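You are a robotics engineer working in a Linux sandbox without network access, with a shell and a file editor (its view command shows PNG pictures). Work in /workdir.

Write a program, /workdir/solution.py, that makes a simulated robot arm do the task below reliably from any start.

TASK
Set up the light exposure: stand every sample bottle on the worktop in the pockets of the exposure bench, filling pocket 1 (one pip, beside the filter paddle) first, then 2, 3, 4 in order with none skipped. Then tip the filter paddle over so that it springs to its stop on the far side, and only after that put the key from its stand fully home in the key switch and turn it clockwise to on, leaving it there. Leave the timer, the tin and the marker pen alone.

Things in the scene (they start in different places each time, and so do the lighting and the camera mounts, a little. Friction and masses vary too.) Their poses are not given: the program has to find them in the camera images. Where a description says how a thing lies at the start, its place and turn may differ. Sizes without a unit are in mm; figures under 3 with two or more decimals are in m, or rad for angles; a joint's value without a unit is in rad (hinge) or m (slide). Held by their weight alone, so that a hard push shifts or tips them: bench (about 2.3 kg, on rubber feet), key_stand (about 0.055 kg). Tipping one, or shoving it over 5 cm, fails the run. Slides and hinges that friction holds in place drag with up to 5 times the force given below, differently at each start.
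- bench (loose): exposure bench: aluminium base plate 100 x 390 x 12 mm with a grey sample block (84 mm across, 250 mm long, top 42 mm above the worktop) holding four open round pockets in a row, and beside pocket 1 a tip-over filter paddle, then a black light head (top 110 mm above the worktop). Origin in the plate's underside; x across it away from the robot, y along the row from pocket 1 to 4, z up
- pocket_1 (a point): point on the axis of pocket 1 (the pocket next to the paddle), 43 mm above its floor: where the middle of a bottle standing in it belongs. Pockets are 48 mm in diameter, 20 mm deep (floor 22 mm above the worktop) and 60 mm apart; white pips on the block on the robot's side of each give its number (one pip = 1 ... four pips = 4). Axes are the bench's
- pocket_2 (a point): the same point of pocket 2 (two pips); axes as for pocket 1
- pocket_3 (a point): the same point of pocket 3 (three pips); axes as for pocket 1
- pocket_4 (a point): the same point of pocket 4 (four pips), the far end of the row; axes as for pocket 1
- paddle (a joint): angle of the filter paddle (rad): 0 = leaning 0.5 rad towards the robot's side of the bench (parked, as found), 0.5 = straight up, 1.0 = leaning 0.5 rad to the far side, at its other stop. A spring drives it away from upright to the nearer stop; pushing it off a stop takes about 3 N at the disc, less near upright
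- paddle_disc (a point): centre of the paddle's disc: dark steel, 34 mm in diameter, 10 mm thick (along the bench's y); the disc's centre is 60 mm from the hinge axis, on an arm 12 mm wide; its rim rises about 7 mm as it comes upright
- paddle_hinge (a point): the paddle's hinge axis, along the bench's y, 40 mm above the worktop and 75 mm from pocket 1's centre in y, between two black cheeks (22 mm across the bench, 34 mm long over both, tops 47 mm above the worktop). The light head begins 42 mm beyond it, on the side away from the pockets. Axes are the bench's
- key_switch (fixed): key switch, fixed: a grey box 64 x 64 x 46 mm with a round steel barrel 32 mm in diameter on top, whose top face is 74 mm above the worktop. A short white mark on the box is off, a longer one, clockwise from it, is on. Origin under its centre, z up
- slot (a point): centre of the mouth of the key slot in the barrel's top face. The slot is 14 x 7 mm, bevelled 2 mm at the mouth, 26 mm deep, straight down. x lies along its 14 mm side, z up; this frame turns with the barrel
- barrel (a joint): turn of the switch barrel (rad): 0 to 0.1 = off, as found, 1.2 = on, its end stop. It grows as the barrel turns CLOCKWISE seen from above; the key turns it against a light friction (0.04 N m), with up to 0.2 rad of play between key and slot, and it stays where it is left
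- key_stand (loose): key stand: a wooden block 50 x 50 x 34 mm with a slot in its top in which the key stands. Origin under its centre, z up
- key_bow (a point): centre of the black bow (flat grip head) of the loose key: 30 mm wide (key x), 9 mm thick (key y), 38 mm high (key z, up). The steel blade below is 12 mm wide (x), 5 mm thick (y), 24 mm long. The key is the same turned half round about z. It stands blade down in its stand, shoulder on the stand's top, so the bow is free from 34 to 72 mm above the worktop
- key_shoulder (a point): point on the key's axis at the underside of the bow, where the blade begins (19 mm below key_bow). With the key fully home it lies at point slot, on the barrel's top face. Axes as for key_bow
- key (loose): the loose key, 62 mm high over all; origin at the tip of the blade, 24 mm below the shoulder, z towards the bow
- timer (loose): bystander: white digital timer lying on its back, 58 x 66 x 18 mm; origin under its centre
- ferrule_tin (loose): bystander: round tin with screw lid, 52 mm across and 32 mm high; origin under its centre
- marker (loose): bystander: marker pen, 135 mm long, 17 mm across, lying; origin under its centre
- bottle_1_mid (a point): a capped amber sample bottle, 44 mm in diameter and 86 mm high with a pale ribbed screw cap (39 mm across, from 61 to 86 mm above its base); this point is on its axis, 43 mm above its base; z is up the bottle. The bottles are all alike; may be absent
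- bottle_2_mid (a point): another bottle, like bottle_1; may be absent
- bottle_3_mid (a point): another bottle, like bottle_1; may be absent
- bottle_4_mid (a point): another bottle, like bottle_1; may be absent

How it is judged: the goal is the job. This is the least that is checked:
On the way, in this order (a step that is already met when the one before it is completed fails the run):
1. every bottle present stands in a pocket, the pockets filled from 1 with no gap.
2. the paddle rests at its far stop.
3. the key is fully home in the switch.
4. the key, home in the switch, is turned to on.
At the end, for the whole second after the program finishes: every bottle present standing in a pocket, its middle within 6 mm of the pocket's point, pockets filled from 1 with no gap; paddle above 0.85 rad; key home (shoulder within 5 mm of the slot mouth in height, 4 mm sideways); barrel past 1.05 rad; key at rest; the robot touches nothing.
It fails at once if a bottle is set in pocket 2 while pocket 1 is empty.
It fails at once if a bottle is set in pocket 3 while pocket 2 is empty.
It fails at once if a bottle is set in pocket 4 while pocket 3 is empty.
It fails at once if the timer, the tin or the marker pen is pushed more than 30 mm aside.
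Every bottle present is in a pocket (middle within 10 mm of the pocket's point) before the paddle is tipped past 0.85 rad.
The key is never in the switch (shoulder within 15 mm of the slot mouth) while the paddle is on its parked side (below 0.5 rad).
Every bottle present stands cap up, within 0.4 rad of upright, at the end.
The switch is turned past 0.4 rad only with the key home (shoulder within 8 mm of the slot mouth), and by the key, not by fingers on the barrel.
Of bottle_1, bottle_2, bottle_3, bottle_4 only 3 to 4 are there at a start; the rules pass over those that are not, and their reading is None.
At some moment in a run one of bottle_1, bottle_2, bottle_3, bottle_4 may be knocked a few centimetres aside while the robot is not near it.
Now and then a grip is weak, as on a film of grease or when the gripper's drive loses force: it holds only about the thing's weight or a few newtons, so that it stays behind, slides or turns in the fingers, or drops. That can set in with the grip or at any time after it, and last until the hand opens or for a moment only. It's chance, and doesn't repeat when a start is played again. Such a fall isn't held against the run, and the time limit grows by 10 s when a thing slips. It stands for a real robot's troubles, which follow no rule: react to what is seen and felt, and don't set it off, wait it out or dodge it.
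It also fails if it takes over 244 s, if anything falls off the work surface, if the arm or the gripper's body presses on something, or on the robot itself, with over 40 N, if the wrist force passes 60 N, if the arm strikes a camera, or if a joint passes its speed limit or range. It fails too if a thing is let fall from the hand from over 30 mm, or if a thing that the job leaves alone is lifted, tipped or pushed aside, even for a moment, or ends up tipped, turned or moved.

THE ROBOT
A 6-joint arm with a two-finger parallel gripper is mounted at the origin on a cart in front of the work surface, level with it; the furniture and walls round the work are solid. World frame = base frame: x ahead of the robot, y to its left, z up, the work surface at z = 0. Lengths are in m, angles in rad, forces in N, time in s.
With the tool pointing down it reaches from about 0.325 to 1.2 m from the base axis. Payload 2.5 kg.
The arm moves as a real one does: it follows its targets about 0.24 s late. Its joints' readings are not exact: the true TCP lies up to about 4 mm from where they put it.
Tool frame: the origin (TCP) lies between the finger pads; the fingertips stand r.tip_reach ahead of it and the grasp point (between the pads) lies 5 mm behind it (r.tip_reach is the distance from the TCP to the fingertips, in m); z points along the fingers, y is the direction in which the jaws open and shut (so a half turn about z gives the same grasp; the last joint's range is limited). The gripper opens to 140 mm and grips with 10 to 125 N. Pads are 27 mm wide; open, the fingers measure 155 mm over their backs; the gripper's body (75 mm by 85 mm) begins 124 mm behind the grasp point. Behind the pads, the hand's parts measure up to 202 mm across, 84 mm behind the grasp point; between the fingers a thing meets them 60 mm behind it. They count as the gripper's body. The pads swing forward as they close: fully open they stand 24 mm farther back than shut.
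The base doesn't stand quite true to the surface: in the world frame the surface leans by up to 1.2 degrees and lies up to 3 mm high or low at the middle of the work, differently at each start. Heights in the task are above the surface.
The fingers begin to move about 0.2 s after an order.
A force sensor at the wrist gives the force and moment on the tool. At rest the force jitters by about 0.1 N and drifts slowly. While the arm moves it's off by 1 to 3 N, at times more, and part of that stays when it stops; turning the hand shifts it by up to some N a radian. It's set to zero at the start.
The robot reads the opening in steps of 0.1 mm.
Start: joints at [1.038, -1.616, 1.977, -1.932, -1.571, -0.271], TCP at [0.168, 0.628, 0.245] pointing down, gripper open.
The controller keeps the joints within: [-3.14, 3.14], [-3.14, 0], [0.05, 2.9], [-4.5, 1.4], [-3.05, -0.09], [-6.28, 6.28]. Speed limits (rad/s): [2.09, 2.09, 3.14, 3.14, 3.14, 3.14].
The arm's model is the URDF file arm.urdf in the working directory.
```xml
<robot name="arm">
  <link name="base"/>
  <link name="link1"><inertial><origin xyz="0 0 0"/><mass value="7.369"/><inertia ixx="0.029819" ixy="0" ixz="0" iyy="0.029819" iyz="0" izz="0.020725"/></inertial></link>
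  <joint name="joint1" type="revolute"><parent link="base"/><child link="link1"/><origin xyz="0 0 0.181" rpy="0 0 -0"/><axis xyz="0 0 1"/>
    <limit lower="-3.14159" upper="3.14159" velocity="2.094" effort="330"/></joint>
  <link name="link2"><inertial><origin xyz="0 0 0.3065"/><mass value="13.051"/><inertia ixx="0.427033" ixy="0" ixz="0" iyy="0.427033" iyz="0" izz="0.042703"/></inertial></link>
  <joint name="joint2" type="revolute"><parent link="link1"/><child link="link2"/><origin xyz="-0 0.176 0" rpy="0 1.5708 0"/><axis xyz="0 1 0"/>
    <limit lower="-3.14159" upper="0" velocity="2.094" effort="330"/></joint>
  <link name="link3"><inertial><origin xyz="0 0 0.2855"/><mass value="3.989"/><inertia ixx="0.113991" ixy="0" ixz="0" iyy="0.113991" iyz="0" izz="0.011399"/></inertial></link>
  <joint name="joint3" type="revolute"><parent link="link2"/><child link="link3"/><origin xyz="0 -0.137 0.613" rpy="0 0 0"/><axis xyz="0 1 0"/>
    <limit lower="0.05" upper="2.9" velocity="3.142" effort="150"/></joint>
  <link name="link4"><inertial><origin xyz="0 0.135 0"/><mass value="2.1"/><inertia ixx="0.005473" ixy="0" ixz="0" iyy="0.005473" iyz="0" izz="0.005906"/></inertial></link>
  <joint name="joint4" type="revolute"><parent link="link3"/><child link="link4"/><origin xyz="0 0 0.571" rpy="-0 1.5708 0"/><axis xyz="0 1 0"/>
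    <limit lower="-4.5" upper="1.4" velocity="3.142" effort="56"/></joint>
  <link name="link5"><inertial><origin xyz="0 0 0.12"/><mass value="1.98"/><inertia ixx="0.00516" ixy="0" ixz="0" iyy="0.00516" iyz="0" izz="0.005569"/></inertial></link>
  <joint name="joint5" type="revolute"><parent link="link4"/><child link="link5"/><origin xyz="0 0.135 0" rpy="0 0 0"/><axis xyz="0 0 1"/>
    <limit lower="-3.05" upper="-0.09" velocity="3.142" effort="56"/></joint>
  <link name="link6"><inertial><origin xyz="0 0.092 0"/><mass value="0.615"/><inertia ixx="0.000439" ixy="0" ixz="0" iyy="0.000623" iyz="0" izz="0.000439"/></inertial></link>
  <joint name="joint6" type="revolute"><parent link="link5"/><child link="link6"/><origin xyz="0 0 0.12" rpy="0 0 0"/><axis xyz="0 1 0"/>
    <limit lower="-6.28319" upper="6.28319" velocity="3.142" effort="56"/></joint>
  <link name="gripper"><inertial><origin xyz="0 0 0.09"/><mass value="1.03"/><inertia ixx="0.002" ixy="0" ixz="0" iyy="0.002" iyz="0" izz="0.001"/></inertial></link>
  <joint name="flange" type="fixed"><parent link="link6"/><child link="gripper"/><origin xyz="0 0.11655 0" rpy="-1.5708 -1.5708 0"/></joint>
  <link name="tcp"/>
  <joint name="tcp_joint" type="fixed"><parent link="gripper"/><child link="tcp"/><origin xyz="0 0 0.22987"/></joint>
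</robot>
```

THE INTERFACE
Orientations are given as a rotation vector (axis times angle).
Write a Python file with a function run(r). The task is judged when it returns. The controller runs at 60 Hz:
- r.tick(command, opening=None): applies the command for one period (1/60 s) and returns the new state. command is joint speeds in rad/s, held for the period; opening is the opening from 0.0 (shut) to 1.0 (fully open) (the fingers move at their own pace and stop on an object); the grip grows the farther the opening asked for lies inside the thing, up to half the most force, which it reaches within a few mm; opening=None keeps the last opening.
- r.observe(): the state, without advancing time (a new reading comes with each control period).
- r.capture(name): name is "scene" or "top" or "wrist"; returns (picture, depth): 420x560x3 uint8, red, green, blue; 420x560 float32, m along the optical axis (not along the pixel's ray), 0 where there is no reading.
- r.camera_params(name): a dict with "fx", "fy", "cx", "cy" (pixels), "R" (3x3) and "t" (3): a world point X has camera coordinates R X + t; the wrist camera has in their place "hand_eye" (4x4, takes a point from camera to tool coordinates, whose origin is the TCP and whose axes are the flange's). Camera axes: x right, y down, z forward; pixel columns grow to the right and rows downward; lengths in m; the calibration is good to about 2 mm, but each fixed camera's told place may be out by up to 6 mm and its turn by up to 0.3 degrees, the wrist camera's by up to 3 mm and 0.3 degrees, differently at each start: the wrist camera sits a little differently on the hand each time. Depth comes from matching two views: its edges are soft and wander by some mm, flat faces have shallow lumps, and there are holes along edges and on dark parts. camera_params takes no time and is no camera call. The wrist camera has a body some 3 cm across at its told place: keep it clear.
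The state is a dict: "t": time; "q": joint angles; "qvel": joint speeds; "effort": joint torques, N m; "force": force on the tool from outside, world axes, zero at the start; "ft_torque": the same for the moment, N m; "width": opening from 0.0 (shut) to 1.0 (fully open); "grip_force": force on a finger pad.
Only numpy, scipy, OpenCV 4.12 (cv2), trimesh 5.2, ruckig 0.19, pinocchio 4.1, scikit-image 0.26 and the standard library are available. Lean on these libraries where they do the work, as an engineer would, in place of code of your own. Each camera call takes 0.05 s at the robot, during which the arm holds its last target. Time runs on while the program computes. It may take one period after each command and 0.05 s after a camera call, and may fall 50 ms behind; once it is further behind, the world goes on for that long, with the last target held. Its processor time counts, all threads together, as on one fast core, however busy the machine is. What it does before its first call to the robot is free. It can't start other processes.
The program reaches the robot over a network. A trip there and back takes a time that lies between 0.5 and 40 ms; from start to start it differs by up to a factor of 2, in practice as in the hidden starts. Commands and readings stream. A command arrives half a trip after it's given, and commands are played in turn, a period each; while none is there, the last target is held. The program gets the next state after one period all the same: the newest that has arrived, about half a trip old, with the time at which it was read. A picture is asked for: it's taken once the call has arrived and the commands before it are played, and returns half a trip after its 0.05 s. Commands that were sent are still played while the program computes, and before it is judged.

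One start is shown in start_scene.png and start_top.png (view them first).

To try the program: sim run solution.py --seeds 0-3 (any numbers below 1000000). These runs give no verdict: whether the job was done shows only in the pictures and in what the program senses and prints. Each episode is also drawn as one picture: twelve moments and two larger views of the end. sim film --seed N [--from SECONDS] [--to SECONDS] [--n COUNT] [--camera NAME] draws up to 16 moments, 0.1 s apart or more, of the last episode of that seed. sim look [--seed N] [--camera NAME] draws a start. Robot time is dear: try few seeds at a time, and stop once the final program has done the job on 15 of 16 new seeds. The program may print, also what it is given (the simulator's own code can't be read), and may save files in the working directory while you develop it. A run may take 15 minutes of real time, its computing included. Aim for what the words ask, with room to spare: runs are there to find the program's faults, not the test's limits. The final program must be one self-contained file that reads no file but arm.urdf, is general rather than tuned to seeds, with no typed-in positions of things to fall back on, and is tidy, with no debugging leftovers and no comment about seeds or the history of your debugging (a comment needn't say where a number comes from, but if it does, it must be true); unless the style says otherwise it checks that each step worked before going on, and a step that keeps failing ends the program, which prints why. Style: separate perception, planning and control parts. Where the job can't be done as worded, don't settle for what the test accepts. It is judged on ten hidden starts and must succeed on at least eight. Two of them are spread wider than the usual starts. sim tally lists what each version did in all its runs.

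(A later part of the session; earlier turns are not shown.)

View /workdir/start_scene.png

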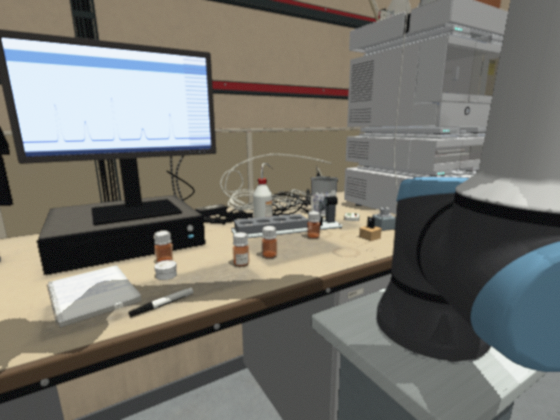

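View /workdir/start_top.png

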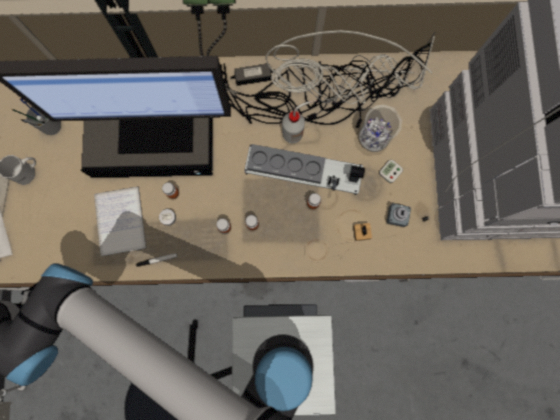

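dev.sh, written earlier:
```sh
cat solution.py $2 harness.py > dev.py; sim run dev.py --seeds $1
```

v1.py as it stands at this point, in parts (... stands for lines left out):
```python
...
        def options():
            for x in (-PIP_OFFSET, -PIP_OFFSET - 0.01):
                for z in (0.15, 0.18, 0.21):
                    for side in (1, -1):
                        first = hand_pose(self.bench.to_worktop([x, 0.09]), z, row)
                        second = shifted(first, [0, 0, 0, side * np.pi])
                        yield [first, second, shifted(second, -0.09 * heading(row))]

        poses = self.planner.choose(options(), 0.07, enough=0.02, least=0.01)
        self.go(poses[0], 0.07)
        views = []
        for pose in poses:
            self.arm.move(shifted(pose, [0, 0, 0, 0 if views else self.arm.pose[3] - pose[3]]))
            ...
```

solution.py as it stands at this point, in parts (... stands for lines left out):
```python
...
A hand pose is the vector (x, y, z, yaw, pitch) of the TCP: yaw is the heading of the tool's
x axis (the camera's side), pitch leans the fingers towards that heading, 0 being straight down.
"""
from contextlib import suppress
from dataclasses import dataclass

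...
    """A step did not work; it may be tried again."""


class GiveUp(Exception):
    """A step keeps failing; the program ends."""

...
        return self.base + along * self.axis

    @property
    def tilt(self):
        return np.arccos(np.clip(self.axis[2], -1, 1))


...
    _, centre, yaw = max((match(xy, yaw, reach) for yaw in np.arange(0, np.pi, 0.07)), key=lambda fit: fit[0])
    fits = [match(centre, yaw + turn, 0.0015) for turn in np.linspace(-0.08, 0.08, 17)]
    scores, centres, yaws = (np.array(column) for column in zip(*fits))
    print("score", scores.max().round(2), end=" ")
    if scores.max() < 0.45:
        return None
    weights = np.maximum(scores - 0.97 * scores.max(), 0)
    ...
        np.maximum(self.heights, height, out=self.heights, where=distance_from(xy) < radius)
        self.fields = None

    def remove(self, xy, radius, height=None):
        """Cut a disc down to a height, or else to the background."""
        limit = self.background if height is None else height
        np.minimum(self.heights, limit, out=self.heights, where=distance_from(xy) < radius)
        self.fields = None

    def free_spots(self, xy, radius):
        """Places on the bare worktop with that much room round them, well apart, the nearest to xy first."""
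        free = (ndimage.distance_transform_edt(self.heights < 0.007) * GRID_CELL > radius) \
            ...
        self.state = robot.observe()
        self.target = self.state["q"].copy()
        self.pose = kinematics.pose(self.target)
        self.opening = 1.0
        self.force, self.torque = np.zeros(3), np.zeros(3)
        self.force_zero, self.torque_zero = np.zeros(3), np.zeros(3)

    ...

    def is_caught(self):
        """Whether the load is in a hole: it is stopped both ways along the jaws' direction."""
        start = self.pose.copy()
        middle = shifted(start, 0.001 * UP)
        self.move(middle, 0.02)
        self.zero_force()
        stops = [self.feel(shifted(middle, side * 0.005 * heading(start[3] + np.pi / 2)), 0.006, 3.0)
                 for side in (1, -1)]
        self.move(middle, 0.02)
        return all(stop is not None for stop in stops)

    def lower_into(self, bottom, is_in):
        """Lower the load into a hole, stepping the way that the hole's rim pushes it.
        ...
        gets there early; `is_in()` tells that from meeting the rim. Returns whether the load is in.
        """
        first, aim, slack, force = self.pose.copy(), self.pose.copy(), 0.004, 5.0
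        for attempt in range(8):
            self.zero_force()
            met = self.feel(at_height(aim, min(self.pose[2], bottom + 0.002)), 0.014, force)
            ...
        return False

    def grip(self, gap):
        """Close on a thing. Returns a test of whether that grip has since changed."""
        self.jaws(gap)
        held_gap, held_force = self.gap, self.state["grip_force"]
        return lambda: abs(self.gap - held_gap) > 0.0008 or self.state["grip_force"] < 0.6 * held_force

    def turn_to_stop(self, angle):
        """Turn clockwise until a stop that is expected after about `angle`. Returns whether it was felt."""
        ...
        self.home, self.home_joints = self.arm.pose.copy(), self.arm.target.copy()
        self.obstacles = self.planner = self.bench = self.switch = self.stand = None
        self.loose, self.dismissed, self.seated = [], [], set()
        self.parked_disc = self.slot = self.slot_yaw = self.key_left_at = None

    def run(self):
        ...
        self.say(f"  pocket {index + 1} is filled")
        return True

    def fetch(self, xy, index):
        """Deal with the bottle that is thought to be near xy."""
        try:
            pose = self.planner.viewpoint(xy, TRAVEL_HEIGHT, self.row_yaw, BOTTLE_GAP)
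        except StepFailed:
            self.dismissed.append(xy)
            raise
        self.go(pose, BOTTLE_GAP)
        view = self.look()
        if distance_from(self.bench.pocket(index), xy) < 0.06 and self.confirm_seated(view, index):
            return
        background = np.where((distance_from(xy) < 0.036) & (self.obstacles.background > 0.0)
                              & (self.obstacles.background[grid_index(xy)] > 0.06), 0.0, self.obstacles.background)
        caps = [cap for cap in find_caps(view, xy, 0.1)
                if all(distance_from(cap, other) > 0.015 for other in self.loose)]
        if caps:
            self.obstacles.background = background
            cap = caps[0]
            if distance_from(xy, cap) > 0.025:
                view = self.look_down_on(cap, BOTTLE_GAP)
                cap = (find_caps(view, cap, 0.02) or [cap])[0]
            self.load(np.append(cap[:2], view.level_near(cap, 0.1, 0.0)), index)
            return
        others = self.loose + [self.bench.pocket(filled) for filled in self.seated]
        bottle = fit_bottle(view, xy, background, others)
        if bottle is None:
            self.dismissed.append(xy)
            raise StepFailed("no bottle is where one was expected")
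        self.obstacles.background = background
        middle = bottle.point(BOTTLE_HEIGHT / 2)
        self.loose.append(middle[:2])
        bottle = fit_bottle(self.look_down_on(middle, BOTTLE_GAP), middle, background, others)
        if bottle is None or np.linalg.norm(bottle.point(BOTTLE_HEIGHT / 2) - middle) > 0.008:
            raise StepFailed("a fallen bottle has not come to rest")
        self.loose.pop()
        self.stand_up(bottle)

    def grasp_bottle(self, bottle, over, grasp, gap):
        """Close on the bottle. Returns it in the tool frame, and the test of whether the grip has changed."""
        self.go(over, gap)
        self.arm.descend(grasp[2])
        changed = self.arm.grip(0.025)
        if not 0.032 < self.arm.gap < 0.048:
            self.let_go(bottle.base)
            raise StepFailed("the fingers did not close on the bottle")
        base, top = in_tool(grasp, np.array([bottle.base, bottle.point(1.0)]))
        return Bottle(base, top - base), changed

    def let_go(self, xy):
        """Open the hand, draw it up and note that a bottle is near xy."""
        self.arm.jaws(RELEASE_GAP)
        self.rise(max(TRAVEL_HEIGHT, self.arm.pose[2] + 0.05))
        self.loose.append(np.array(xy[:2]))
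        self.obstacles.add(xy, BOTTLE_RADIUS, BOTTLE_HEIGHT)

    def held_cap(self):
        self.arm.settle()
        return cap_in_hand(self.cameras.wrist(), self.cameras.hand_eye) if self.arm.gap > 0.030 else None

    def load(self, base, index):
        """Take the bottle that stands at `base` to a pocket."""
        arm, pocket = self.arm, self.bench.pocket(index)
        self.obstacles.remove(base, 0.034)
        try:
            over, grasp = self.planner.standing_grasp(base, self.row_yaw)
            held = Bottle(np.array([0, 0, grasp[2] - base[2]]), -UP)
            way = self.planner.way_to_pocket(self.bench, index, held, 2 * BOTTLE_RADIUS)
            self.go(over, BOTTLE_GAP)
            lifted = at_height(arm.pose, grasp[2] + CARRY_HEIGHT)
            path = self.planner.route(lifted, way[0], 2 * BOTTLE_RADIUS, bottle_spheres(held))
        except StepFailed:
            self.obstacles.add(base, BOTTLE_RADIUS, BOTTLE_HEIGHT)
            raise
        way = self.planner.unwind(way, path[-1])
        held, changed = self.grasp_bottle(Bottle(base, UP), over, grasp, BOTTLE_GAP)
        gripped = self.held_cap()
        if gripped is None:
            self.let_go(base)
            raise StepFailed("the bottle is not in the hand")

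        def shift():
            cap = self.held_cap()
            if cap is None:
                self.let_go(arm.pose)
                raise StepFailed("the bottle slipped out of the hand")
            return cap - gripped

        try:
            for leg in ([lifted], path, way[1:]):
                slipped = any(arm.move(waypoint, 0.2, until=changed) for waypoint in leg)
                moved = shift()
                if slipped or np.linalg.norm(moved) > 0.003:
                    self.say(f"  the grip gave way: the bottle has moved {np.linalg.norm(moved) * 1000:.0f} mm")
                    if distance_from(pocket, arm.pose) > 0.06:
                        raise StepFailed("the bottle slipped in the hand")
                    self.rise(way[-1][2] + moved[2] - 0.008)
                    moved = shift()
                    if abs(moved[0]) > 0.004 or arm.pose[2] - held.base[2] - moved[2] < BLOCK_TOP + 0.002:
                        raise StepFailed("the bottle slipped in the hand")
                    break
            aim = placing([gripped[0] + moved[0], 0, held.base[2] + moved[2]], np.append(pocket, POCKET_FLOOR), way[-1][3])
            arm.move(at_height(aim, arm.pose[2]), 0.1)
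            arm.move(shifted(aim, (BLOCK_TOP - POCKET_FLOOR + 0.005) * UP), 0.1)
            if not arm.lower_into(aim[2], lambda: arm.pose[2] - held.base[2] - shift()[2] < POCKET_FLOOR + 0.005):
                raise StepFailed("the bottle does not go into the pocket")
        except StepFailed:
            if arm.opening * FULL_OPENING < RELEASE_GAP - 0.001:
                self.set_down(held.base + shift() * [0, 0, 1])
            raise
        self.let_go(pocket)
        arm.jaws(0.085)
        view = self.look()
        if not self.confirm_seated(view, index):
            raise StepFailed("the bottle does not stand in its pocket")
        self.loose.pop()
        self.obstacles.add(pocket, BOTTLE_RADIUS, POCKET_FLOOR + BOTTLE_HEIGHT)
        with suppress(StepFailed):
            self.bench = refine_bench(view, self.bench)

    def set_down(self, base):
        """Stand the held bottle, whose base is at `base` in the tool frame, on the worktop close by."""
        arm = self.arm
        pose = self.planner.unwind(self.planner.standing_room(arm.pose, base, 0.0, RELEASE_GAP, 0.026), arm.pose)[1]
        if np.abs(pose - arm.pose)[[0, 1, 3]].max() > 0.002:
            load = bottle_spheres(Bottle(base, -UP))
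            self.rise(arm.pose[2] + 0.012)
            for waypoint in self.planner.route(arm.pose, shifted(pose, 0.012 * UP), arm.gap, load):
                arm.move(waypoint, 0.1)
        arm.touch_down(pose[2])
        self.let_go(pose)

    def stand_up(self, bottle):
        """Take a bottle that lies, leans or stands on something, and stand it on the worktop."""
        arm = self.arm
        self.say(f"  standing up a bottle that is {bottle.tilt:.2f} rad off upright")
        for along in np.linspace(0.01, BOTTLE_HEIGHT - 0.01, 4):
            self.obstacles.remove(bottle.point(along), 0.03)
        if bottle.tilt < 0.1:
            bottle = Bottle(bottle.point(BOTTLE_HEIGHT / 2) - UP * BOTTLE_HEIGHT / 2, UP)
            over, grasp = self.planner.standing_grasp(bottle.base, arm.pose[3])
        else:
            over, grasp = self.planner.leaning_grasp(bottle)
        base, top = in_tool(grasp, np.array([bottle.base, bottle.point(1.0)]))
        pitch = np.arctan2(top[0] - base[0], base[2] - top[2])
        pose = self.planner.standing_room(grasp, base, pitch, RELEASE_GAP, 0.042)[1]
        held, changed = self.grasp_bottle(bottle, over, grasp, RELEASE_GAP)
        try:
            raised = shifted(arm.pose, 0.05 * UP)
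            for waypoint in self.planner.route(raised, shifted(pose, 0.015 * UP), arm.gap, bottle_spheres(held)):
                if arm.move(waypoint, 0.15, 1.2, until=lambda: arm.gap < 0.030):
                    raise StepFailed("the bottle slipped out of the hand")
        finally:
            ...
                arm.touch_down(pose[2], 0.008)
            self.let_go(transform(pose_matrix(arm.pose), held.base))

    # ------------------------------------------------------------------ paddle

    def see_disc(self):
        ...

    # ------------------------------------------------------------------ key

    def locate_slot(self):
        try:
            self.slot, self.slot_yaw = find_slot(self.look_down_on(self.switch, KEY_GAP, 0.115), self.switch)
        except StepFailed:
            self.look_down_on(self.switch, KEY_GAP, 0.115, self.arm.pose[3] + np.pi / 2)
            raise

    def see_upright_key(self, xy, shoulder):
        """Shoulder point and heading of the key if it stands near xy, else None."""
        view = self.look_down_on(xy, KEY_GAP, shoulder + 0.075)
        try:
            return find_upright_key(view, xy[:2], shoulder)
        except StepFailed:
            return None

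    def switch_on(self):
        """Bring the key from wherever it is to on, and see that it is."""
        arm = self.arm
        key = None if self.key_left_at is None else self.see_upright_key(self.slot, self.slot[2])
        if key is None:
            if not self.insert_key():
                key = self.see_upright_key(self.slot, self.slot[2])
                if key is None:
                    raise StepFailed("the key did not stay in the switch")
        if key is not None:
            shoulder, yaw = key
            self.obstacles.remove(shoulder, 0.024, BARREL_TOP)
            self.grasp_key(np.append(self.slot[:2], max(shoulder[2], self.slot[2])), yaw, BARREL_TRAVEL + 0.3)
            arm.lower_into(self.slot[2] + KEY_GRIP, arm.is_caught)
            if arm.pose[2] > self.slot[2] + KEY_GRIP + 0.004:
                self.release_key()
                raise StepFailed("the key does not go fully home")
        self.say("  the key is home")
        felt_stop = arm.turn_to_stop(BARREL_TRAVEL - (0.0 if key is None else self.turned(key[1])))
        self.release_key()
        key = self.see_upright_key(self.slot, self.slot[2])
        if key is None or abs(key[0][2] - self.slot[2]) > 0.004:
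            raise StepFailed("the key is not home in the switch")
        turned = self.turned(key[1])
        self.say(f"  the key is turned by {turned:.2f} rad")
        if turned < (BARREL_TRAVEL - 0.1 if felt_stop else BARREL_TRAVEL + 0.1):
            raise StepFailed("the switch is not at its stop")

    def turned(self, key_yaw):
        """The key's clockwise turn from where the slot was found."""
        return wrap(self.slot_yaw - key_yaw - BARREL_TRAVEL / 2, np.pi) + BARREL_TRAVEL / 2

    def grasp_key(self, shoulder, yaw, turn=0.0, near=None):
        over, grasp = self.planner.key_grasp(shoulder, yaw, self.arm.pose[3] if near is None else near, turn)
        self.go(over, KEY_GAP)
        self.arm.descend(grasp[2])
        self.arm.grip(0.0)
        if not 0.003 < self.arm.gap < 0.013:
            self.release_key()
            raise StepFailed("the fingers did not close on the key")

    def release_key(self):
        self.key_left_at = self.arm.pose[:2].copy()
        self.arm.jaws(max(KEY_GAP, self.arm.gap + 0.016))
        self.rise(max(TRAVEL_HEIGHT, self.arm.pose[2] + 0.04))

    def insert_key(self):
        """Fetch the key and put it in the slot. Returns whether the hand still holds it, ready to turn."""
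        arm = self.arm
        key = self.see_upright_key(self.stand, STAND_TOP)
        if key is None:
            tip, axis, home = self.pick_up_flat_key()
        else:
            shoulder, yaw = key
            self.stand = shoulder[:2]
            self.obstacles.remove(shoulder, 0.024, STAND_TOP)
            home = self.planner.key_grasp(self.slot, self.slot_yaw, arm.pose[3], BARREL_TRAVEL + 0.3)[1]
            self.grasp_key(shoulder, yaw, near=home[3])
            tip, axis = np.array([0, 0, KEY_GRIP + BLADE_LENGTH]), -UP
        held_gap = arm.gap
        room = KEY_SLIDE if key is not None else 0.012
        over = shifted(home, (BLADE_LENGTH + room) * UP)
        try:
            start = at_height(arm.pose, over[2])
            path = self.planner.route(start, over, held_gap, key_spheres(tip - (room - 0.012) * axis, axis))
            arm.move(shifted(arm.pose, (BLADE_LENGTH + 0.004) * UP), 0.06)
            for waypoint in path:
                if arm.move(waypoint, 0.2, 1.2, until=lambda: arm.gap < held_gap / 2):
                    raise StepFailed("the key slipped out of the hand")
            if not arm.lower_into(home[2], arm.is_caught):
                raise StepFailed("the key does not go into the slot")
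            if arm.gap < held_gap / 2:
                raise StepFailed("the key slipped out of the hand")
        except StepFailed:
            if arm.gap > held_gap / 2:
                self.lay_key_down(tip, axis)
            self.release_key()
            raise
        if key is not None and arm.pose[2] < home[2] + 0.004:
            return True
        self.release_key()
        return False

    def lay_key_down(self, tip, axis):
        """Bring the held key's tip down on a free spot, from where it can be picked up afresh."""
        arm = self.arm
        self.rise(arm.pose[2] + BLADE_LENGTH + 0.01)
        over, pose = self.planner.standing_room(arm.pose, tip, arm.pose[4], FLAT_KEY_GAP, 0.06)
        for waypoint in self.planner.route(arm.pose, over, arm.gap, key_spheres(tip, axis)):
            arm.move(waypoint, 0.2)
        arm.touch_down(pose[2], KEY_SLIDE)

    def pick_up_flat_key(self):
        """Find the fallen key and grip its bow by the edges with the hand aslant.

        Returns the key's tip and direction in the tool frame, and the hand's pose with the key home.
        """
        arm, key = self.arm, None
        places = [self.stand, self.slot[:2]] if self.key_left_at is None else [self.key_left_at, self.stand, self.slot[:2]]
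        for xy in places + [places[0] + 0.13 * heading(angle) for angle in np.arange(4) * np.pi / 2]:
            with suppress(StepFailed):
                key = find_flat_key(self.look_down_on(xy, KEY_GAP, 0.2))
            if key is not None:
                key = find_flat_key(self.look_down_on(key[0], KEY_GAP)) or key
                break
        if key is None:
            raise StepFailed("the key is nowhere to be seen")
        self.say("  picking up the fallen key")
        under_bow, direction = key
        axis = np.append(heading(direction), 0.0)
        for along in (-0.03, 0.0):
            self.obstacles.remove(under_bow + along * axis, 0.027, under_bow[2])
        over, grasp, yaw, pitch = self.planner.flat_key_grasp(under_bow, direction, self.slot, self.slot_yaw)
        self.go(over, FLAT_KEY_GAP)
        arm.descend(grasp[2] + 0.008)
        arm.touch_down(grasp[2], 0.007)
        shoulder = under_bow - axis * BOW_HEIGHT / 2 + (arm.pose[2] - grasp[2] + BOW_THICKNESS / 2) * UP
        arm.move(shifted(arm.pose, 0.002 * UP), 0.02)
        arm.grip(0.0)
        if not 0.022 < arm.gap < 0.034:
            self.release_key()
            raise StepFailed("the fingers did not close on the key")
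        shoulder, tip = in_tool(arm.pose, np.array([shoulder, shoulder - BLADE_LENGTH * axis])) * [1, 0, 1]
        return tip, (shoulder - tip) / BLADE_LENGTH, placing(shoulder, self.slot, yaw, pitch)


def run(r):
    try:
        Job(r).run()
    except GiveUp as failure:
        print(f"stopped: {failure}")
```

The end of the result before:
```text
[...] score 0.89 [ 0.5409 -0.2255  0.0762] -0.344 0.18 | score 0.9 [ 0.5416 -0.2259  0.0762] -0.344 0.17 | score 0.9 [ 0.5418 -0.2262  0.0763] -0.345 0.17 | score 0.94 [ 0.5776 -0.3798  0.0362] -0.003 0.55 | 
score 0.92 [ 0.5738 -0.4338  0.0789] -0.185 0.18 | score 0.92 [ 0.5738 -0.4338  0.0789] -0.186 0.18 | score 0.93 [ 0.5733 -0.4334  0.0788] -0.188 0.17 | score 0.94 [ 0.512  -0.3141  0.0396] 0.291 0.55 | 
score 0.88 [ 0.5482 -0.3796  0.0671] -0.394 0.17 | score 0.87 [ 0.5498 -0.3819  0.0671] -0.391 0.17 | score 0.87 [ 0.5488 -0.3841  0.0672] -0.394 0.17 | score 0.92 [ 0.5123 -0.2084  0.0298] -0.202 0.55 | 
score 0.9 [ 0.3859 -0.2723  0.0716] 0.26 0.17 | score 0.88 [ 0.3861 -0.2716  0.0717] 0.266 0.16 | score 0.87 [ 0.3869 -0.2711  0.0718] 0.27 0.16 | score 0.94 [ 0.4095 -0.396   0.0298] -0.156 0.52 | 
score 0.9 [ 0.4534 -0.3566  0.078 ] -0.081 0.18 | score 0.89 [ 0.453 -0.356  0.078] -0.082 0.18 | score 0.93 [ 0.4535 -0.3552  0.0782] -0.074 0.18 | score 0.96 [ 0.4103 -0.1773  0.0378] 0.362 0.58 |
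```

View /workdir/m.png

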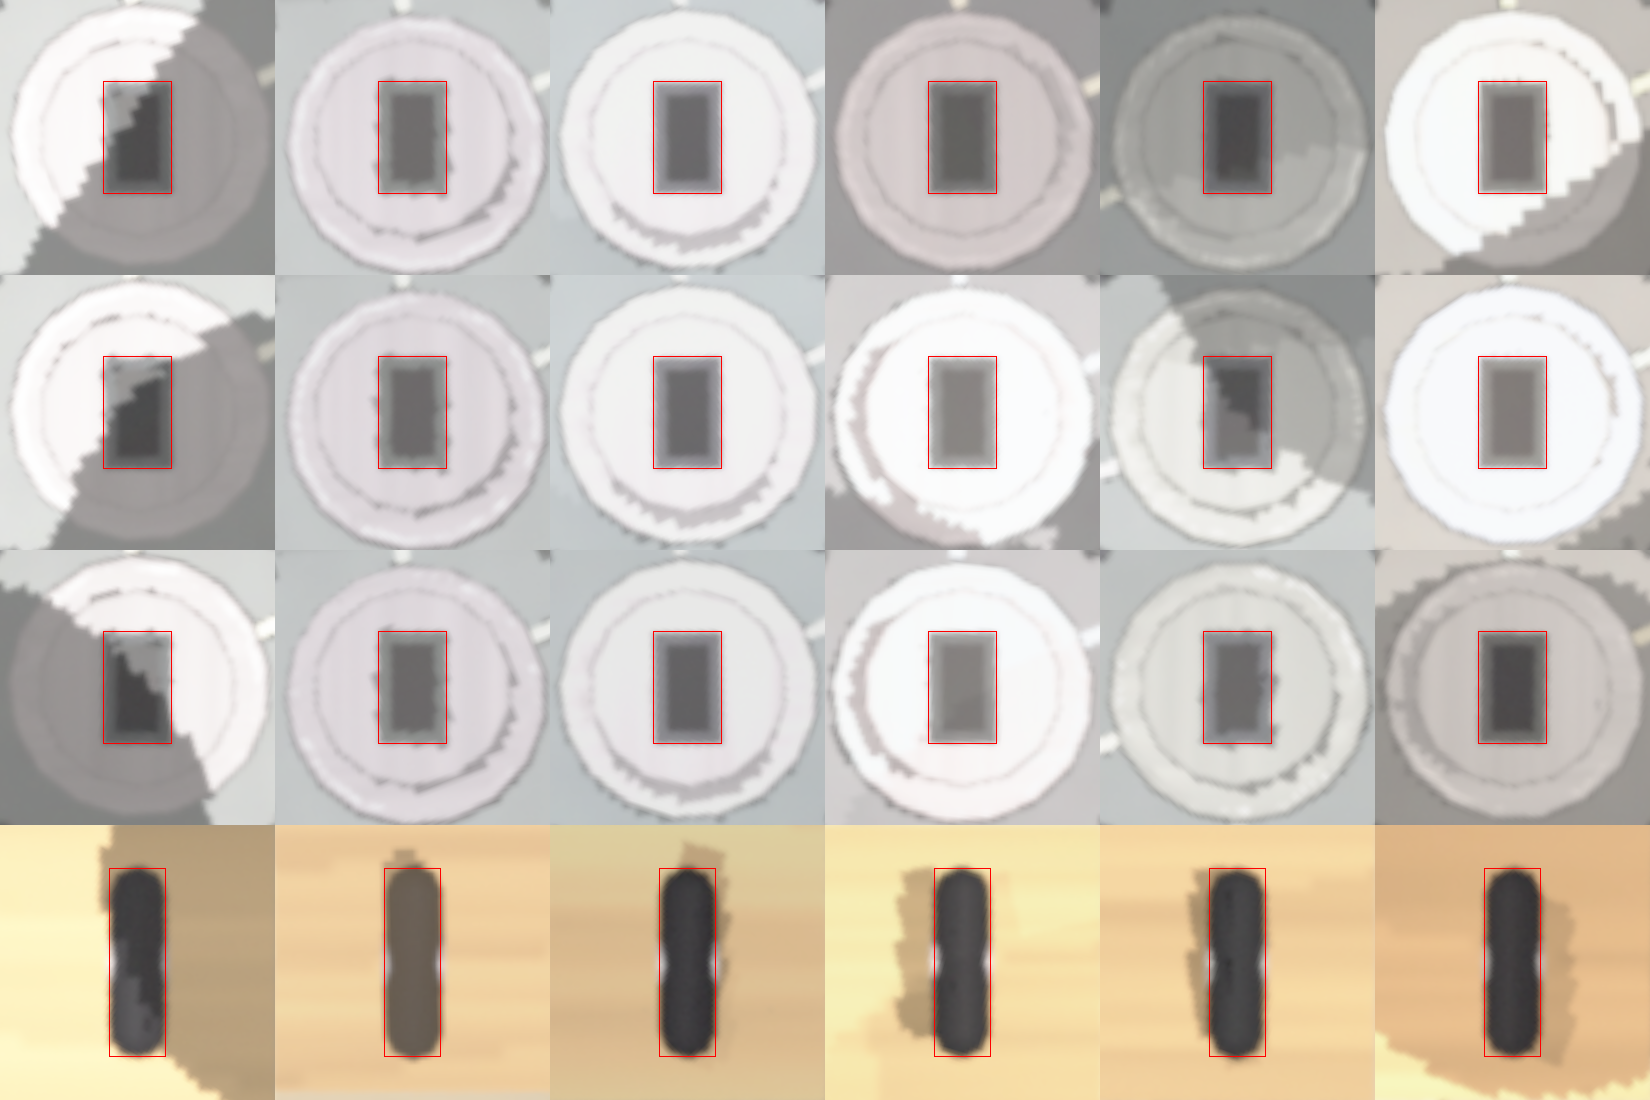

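```bash
cd /workdir; python - <<'E'
exec(open('ed.py').read())
rep('''    print("score", scores.max().round(2), end=" ")
    if scores.max() < 0.45:''','''    if scores.max() < 0.6:''')
rep('''        stops = [self.feel(shifted(middle, side * 0.005 * heading(start[3] + np.pi / 2)), 0.006, 3.0)
                 for side in (1, -1)]
        self.move(middle, 0.02)
        return all(stop is not None for stop in stops)
''','''        for side in (1, -1):
            stop = self.feel(shifted(middle, side * 0.0035 * heading(middle[3] + np.pi / 2)), 0.008, 3.0)
            self.move(middle, 0.03)
            self.settle()
            if stop is None:
                return False
        return True
''')
rep('''        start = self.pose.copy()
        middle = shifted(start, 0.001 * UP)
''','''        middle = shifted(self.pose, 0.001 * UP)
''')
rep("for attempt in range(8):","for attempt in range(6):")
rep('''        """Close on a thing. Returns a test of whether that grip has since changed."""
        self.jaws(gap)
        held_gap, held_force = self.gap, self.state["grip_force"]
        return lambda: abs(self.gap - held_gap) > 0.0008 or self.state["grip_force"] < 0.6 * held_force
''','''        """Close on a thing, and note the grip."""
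        self.jaws(gap)
        self.held_gap, self.held_force = self.gap, self.state["grip_force"]

    def grip_changed(self):
        return abs(self.gap - self.held_gap) > 0.0008 or self.state["grip_force"] < 0.6 * self.held_force

    def grip_lost(self):
        return self.gap < 0.75 * self.held_gap
''')
rep('''        self.opening = 1.0
''','''        self.opening, self.held_gap, self.held_force = 1.0, 0.0, 0.0
''')
rep('''class GiveUp(''','''class Dropped(StepFailed):
    """The hand no longer holds what it carried."""


class GiveUp(''')
rep("self.parked_disc = self.slot = self.slot_yaw = self.key_left_at = None","self.parked_disc = self.slot = self.slot_yaw = self.off_yaw = self.key_left_at = None")
rep('''    def free_spots(self''','''    def without_bottle(self, xy):
        """The background, less a bottle that it shows standing at xy."""
        if self.background[grid_index(xy)] < 0.06:
            return self.background
        return np.where(distance_from(xy) < 0.036, 0.0, self.background)

    def free_spots(self''')
rep('''        free = (ndimage.distance_transform_edt(self.heights < 0.007) * GRID_CELL > radius) \\
            & (ndimage.distance_transform_edt(self.worktop | (self.heights > 0.007)) * GRID_CELL > radius + 0.02)
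''','''        free = ndimage.distance_transform_edt(self.heights < 0.007) * GRID_CELL > radius
        free &= ndimage.distance_transform_edt(self.worktop | (self.heights > 0.007)) * GRID_CELL > radius + 0.02
''')
between("    def fetch(self","    # ------------------------------------------------------------------ paddle",'''    def fetch(self, xy, index):
        """Deal with the bottle that is thought to be near xy: load it if it stands, else stand it up."""
        self.dismissed.append(xy)
        view = self.look_down_on(xy, BOTTLE_GAP, yaw=self.row_yaw)
        if distance_from(self.bench.pocket(index), xy) < 0.06 and self.confirm_seated(view, index):
            return
        background = self.obstacles.without_bottle(xy)
        others = self.loose + [self.bench.pocket(filled) for filled in self.seated]
        caps = [cap for cap in find_caps(view, xy, 0.1) if all(distance_from(cap, other) > 0.02 for other in others)]
        bottle = None if caps else fit_bottle(view, xy, background, others)
        if not caps and bottle is None:
            raise StepFailed("no bottle is where one was expected")
        self.dismissed.pop()
        self.obstacles.background = background
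        if caps:
            if distance_from(xy, caps[0]) > 0.025:
                view = self.look_down_on(caps[0], BOTTLE_GAP)
                caps = find_caps(view, caps[0], 0.02) or caps
            self.load(np.append(caps[0][:2], view.level_near(caps[0], 0.1, 0.0)), index)
            return
        middle = bottle.point(BOTTLE_HEIGHT / 2)
        bottle = fit_bottle(self.look_down_on(middle, BOTTLE_GAP), middle, background, others)
        if bottle is None or np.linalg.norm(bottle.point(BOTTLE_HEIGHT / 2) - middle) > 0.008:
            raise StepFailed("a fallen bottle has not come to rest")
        self.stand_up(bottle)

    def grasp_bottle(self, over, grasp, gap):
        self.go(over, gap)
        self.arm.descend(grasp[2])
        self.arm.grip(0.025)
        if not 0.034 < self.arm.gap < 0.048:
            self.let_go(grasp)
            raise StepFailed("the fingers did not close on the bottle")

    def let_go(self, xy):
        """Open the hand, draw it up and note that a bottle is near xy."""
        self.arm.jaws(RELEASE_GAP)
        self.loose.append(np.array(xy[:2]))
        self.obstacles.add(xy, BOTTLE_RADIUS, BOTTLE_HEIGHT)
        self.rise(max(TRAVEL_HEIGHT + 0.005, self.arm.pose[2] + 0.05))

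    def held_cap(self):
        self.arm.settle()
        cap = None if self.arm.grip_lost() else cap_in_hand(self.cameras.wrist(), self.cameras.hand_eye)
        if cap is None:
            raise Dropped("the bottle slipped out of the hand")
        return cap

    def load(self, base, index):
        """Take the bottle that stands at `base` to a pocket."""
        arm, pocket = self.arm, self.bench.pocket(index)
        with self.obstacles.leaving_out([base], 0.034):
            over, grasp = self.planner.standing_grasp(base, self.row_yaw)
            held = Bottle(base, UP).seen_from(grasp)
            way = self.planner.way_to_pocket(self.bench, index, held, 2 * BOTTLE_RADIUS)
            self.grasp_bottle(over, grasp, BOTTLE_GAP)
        try:
            cap_to_base = np.array([0, 0, held.base[2] - self.held_cap()[2]])

            def held_base():
                return self.held_cap() + cap_to_base

            try:
                self.seat(pocket, self.carry(held, way, held_base), held_base)
            except Dropped:
                raise
            except StepFailed:
                self.set_down(held_base() * [0, 0, 1])
                raise
        except StepFailed:
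            self.let_go(arm.pose)
            raise
        self.let_go(pocket)
        arm.jaws(0.085)
        view = self.look()
        if not self.confirm_seated(view, index):
            raise StepFailed("the bottle does not stand in its pocket")
        self.loose.pop()
        with suppress(StepFailed):
            self.bench = refine_bench(view, self.bench)

    def carry(self, held, way, held_base):
        """Carry the bottle to over its pocket, watching the grip. Returns where its base then is in the tool frame."""
        arm = self.arm
        lifted = shifted(arm.pose, CARRY_HEIGHT * UP)
        path = self.planner.route(lifted, way[0], 2 * BOTTLE_RADIUS, bottle_spheres(held))
        way = self.planner.unwind(way, path[-1])
        for leg in ([lifted], path, way[1:]):
            gave_way = any(arm.move(waypoint, 0.2, until=arm.grip_changed) for waypoint in leg)
            base = held_base()
            if gave_way or abs(base[0]) > 0.005 or abs(base[2] - held.base[2]) > 0.003:
                break
        else:
            return base
        self.say(f"  the grip gave way: the bottle has slid {(base[2] - held.base[2]) * 1000:.0f} mm")
        if distance_from(way[-1], arm.pose) < 0.06:
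            self.rise(base[2] + BLOCK_TOP + 0.008)
            base = held_base()
            if abs(base[0]) < 0.005 and arm.pose[2] - base[2] > BLOCK_TOP + 0.003:
                return base
            if distance_from(way[-1], arm.pose) < 0.004:
                raise Dropped("the bottle slid down over its pocket")
        raise StepFailed("the bottle slipped in the hand")

    def seat(self, pocket, base, held_base):
        arm = self.arm
        aim = placing(base, np.append(pocket, POCKET_FLOOR), arm.pose[3])
        arm.move(at_height(aim, arm.pose[2]), 0.1)
        arm.move(at_height(aim, min(arm.pose[2], base[2] + BLOCK_TOP + 0.005)), 0.1)
        if not arm.lower_into(aim[2], lambda: arm.pose[2] - held_base()[2] < POCKET_FLOOR + 0.005):
            raise StepFailed("the bottle does not go into the pocket")

    def set_down(self, base):
        """Stand the held bottle, whose base is at `base` in the tool frame, on the worktop close by."""
        arm, z = self.arm, base[2]
        if arm.pose[2] > z + 0.008:
            pose = self.planner.standing_room(arm.pose, base, 0.0, RELEASE_GAP, 0.026)[1]
            if distance_from(pose, arm.pose) > 0.002:
                self.rise(arm.pose[2] + 0.01)
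                load = bottle_spheres(Bottle(base, -UP))
                for waypoint in self.planner.route(arm.pose, at_height(pose, z + 0.012), arm.gap, load):
                    if arm.move(waypoint, 0.1, until=arm.grip_lost):
                        raise Dropped("the bottle slipped out of the hand")
        arm.touch_down(z)

    def stand_up(self, bottle):
        """Take a bottle that lies, leans or stands on something, and stand it on the worktop."""
        arm = self.arm
        self.say(f"  standing up a bottle that is {bottle.tilt:.2f} rad off upright")
        with self.obstacles.leaving_out([bottle.point(along) for along in np.linspace(0.01, 0.076, 4)], 0.03):
            if bottle.tilt < 0.1:
                bottle = Bottle(bottle.point(BOTTLE_HEIGHT / 2) - UP * BOTTLE_HEIGHT / 2, UP)
                over, grasp = self.planner.standing_grasp(bottle.base, arm.pose[3])
            else:
                over, grasp = self.planner.leaning_grasp(bottle)
            held = bottle.seen_from(grasp)
            pitch = np.arctan2(held.axis[0], -held.axis[2])
            pose = self.planner.standing_room(grasp, held.base, pitch, RELEASE_GAP, 0.042)[1]
            path = self.planner.route(shifted(grasp, 0.05 * UP), shifted(pose, 0.012 * UP), 2 * BOTTLE_RADIUS,
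                                      bottle_spheres(held))
            self.grasp_bottle(over, grasp, RELEASE_GAP)
        try:
            for waypoint in self.planner.unwind(path, arm.pose):
                if arm.move(waypoint, 0.15, 1.2, until=arm.grip_lost):
                    raise Dropped("the bottle slipped out of the hand")
            arm.touch_down(pose[2], 0.008)
        finally:
            self.let_go(transform(pose_matrix(arm.pose), held.base))

''')
rep('''    @property
    def tilt(self):''','''    def seen_from(self, pose):
        """The same bottle in the tool frame of a hand pose."""
        base, ahead = in_tool(pose, np.array([self.base, self.point(1.0)]))
        return Bottle(base, ahead - base)

    @property
    def tilt(self):''')
between("    def remove(self","    def without_bottle",'''    @contextmanager
    def leaving_out(self, places, radius, height=None):
        """Take out a thing that is to be picked up, and put it back if that fails.

        Discs round the places are cut down to a height, or else to the background.
        """
        before = self.heights.copy()
        for xy in places:
            np.minimum(self.heights, self.background if height is None else height, out=self.heights,
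                       where=distance_from(xy) < radius)
        self.fields = None
        try:
            yield
        except StepFailed:
            self.heights, self.fields = np.maximum(before, self.heights), None
            raise

''')
rep("from contextlib import suppress","from contextlib import contextmanager, suppress")
between("    def locate_slot(self","def run(r):",'''    def locate_slot(self):
        try:
            self.slot, self.slot_yaw = find_slot(self.look_down_on(self.switch, KEY_GAP, 0.115), self.switch)
        except StepFailed:
            self.look_down_on(self.switch, KEY_GAP, 0.115, self.arm.pose[3] + np.pi / 2)
            raise
        self.off_yaw = self.slot_yaw

    def turned(self, yaw):
        """The clockwise turn of a heading from the slot's, as it was found."""
        return wrap(self.off_yaw - yaw - BARREL_TRAVEL / 2, np.pi) + BARREL_TRAVEL / 2

    def key_in_switch(self):
        """Shoulder point and heading of the key if it is in the switch; else None, and the slot is measured anew."""
        view = self.look_down_on(self.slot, KEY_GAP, 0.15)
        key = find_upright_key(view, self.slot[:2], self.slot[2])
        if key is not None and key[0][2] < self.slot[2] + BLADE_LENGTH - 0.005:
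            return key
        with suppress(StepFailed):
            self.slot, self.slot_yaw = find_slot(view, self.slot)
        return None

    def switch_on(self):
        """Bring the key from wherever it is to on, and see that it is."""
        key = None if self.key_left_at is None else self.key_in_switch()
        if key is not None:
            self.press_home(*key)
        elif not self.insert_key():
            key = self.key_in_switch()
            if key is None:
                raise StepFailed("the key did not stay in the switch")
            self.press_home(*key)
        self.say("  the key is home")
        try:
            felt_stop = self.arm.turn_to_stop(BARREL_TRAVEL - self.turned(self.arm.pose[3]))
        finally:
            self.release_key()
        key = self.key_in_switch()
        if key is None or abs(key[0][2] - self.slot[2]) > 0.004:
            raise StepFailed("the key is not home in the switch")
        self.say(f"  the key is turned by {self.turned(key[1]):.2f} rad")
        if self.turned(key[1]) < (BARREL_TRAVEL - 0.1 if felt_stop else BARREL_TRAVEL + 0.1):
            raise StepFailed("the switch is not at its stop")

    def grasp_key(self, shoulder, yaw, near, turn=0.0):
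        with self.obstacles.leaving_out([shoulder], 0.024, shoulder[2]):
            over, grasp = self.planner.key_grasp(shoulder, yaw, near, turn)
            self.go(over, KEY_GAP)
            self.arm.descend(grasp[2])
            self.close_on_key(BOW_THICKNESS)

    def close_on_key(self, size):
        self.arm.grip(0.0)
        if abs(self.arm.gap - size) > 0.006:
            self.release_key()
            raise StepFailed("the fingers did not close on the key")

    def release_key(self):
        self.key_left_at = self.arm.pose[:2].copy()
        self.arm.jaws(max(KEY_GAP, self.arm.gap + 0.016))
        self.rise(max(TRAVEL_HEIGHT, self.arm.pose[2] + 0.04))

    def press_home(self, shoulder, yaw):
        """Take a fresh hold of the key in the switch and press it right down."""
        arm, home = self.arm, self.slot[2] + KEY_GRIP
        self.grasp_key(np.append(self.slot[:2], max(shoulder[2], self.slot[2])), yaw, arm.pose[3], BARREL_TRAVEL + 0.3)
        arm.lower_into(home, arm.is_caught)
        if arm.pose[2] > home + 0.004:
            self.release_key()
            raise StepFailed("the key does not go fully home")

    def insert_key(self):
        """Fetch the key and put it in the slot. Returns whether the hand still holds it, ready to turn."""
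        arm = self.arm
        upright, flat = self.search_key()
        if upright is not None:
            home = self.planner.key_grasp(self.slot, self.slot_yaw, arm.pose[3], BARREL_TRAVEL + 0.3)[1]
            self.grasp_key(*upright, near=home[3])
            tip, axis, room = np.array([0, 0, KEY_GRIP + BLADE_LENGTH]), -UP, KEY_SLIDE
        else:
            (tip, axis, home), room = self.pick_up_flat_key(*flat), 0.012

        def check_grip():
            if arm.grip_lost():
                raise Dropped("the key slipped out of the hand")
            return True

        try:
            over = shifted(home, (BLADE_LENGTH + room) * UP)
            start = at_height(arm.pose, max(over[2], arm.pose[2] + BLADE_LENGTH + room))
            path = self.planner.route(start, over, arm.gap, key_spheres(tip - (room - 0.012) * axis, axis))
            arm.move(shifted(arm.pose, (BLADE_LENGTH + 0.004) * UP), 0.06)
            for waypoint in path:
                arm.move(waypoint, 0.2, 1.2, until=arm.grip_lost)
                check_grip()
            if not (arm.lower_into(home[2], lambda: check_grip() and arm.is_caught()) and check_grip()):
                raise StepFailed("the key does not go into the slot")
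        except StepFailed:
            if not arm.grip_lost():
                self.set_key_down(tip, axis)
            self.release_key()
            raise
        if upright is not None and arm.pose[2] < home[2] + 0.004:
            return True
        self.release_key()
        return False

    def search_key(self):
        """The key outside the switch, as (upright, None) or (None, flat): in its stand, or where it has fallen."""
        upright = find_upright_key(self.look_down_on(self.stand, KEY_GAP, 0.11), self.stand, STAND_TOP)
        if upright is not None:
            return upright, None
        last = self.stand if self.key_left_at is None else self.key_left_at
        tried = [self.bench.to_worktop([PADDLE_SIDE + DISC_SWING, PADDLE_Y])]
        for place in [last] + [last + 0.12 * heading(angle) for angle in np.arange(4) * np.pi / 2]:
            with suppress(StepFailed):
                things = dark_things(self.look_down_on(place, BOTTLE_GAP, 0.22), self.obstacles.worktop)
                for thing in sorted(things, key=lambda thing: distance_from(last, thing))[:3]:
                    if any(distance_from(thing, other) < 0.02 for other in tried):
                        continue
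                    tried.append(thing)
                    view = self.look_down_on(thing, KEY_GAP)
                    upright = find_upright_key(view, thing[:2], thing[2] - BOW_HEIGHT) if thing[2] > 0.05 else None
                    flat = find_flat_key(view, thing) if upright is None else None
                    if upright is not None or flat is not None:
                        return upright, flat
        raise StepFailed("the key is nowhere to be seen")

    def pick_up_flat_key(self, under_bow, direction):
        """Grip the bow of the fallen key by its edges, with the hand aslant.

        Returns the key's tip and direction in the tool frame, and the hand's pose with the key home.
        """
        arm, axis = self.arm, np.append(heading(direction), 0.0)
        self.say("  picking up the fallen key")
        with self.obstacles.leaving_out([under_bow, under_bow - 0.03 * axis], 0.027, under_bow[2]):
            over, grasp, yaw, pitch = self.planner.flat_key_grasp(under_bow, direction, self.slot, self.slot_yaw)
            self.go(over, FLAT_KEY_GAP)
            arm.descend(grasp[2] + 0.01)
            arm.touch_down(grasp[2], 0.008)
            shoulder = under_bow - axis * BOW_HEIGHT / 2 + (arm.pose[2] - grasp[2] + BOW_THICKNESS / 2) * UP
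            arm.move(shifted(arm.pose, 0.002 * UP), 0.02)
            self.close_on_key(BOW_WIDTH)
        shoulder, tip = in_tool(arm.pose, np.array([shoulder, shoulder - BLADE_LENGTH * axis])) * [1, 0, 1]
        return tip, (shoulder - tip) / BLADE_LENGTH, placing(shoulder, self.slot, yaw, pitch)

    def set_key_down(self, tip, axis):
        """Bring the held key's tip down on a free spot, from where it can be picked up afresh."""
        arm = self.arm
        self.rise(arm.pose[2] + BLADE_LENGTH + 0.01)
        over, pose = self.planner.standing_room(arm.pose, tip, arm.pose[4], FLAT_KEY_GAP, 0.06)
        for waypoint in self.planner.route(arm.pose, over, arm.gap, key_spheres(tip, axis)):
            arm.move(waypoint, 0.2)
        arm.touch_down(pose[2], KEY_SLIDE)


''')
save()
E
cat > x_fault.py <<'E'

# grip number -> (delay after the grip, gap in mm, duration)
PLAN={1:(0.35,45.5,99),3:(2.6,45.0,0.22),5:(3.2,70,0.5),'key':(2.6,14,0.3)}
_f=dict(n=0,t0=None,closed=False,k=0,cur=None)
def FAULT(o,s):
    f=_f
    if s['grip_force']>50 and not f['closed'] and o<.2:
        f['closed']=True;f['t0']=s['t']
        if o>0:f['n']+=1;f['cur']=PLAN.get(f['n'])
        else:f['k']+=1;f['cur']=PLAN.get('key' if f['k']==1 else 'key%d'%f['k'])
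        if f['cur']:print('   inject',f['cur'],'at',round(s['t']+f['cur'][0],1))
    if o>.2:f['closed']=False;f['cur']=None
    c=f['cur']
    if c and c[0]<s['t']-f['t0']<c[0]+c[2]:return c[1]/140
    return o
E
sh dev.sh 3 x_fault.py
```

```text
seed 3: ran (151.03 s, 3.75 s of it while the program computed)
  peaks (forces smoothed over 0.04 s; joint_speed as a share of its limit): {'wrist_N': 20.92, 'joint_speed': 0.51}
  printed:
      0.0 s  finding the things
      0.0 s  calibrating the wrist camera
      8.2 s  loading the bottles
       inject (0.35, 45.5, 99) at 13.5
     13.6 s    the grip gave way: the bottle has slid -0 mm
     16.1 s    setback: the bottle slipped in the hand
     30.4 s    pocket 1 is filled
       inject (2.6, 45.0, 0.22) at 38.0
     38.9 s    the grip gave way: the bottle has slid 26 mm
     42.3 s    setback: the bottle slipped in the hand
     47.1 s    the grip gave way: the bottle has slid -0 mm
     49.6 s    setback: the bottle slipped in the hand
       inject (3.2, 70, 0.5) at 57.5
     58.5 s    the grip gave way: the bottle has slid 44 mm
     62.4 s    setback: the bottle slipped in the hand
     76.8 s    pocket 2 is filled
     92.1 s    pocket 3 is filled
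    109.1 s    pocket 4 is filled
    112.5 s    4 in pockets, 0 left
    112.5 s  tipping the paddle
    124.7 s  finding the slot
    126.3 s  switching on
       inject (2.6, 14, 0.3) at 133.9
    137.8 s    setback: the key slipped out of the hand
    142.4 s    the key is home
    148.6 s    the key is turned by 1.34 rad
    148.6 s  done
    d/run_8031180782.pkl
seed 3 drawn, picture: /workdir/pics/film_28_3.png
1 run
```

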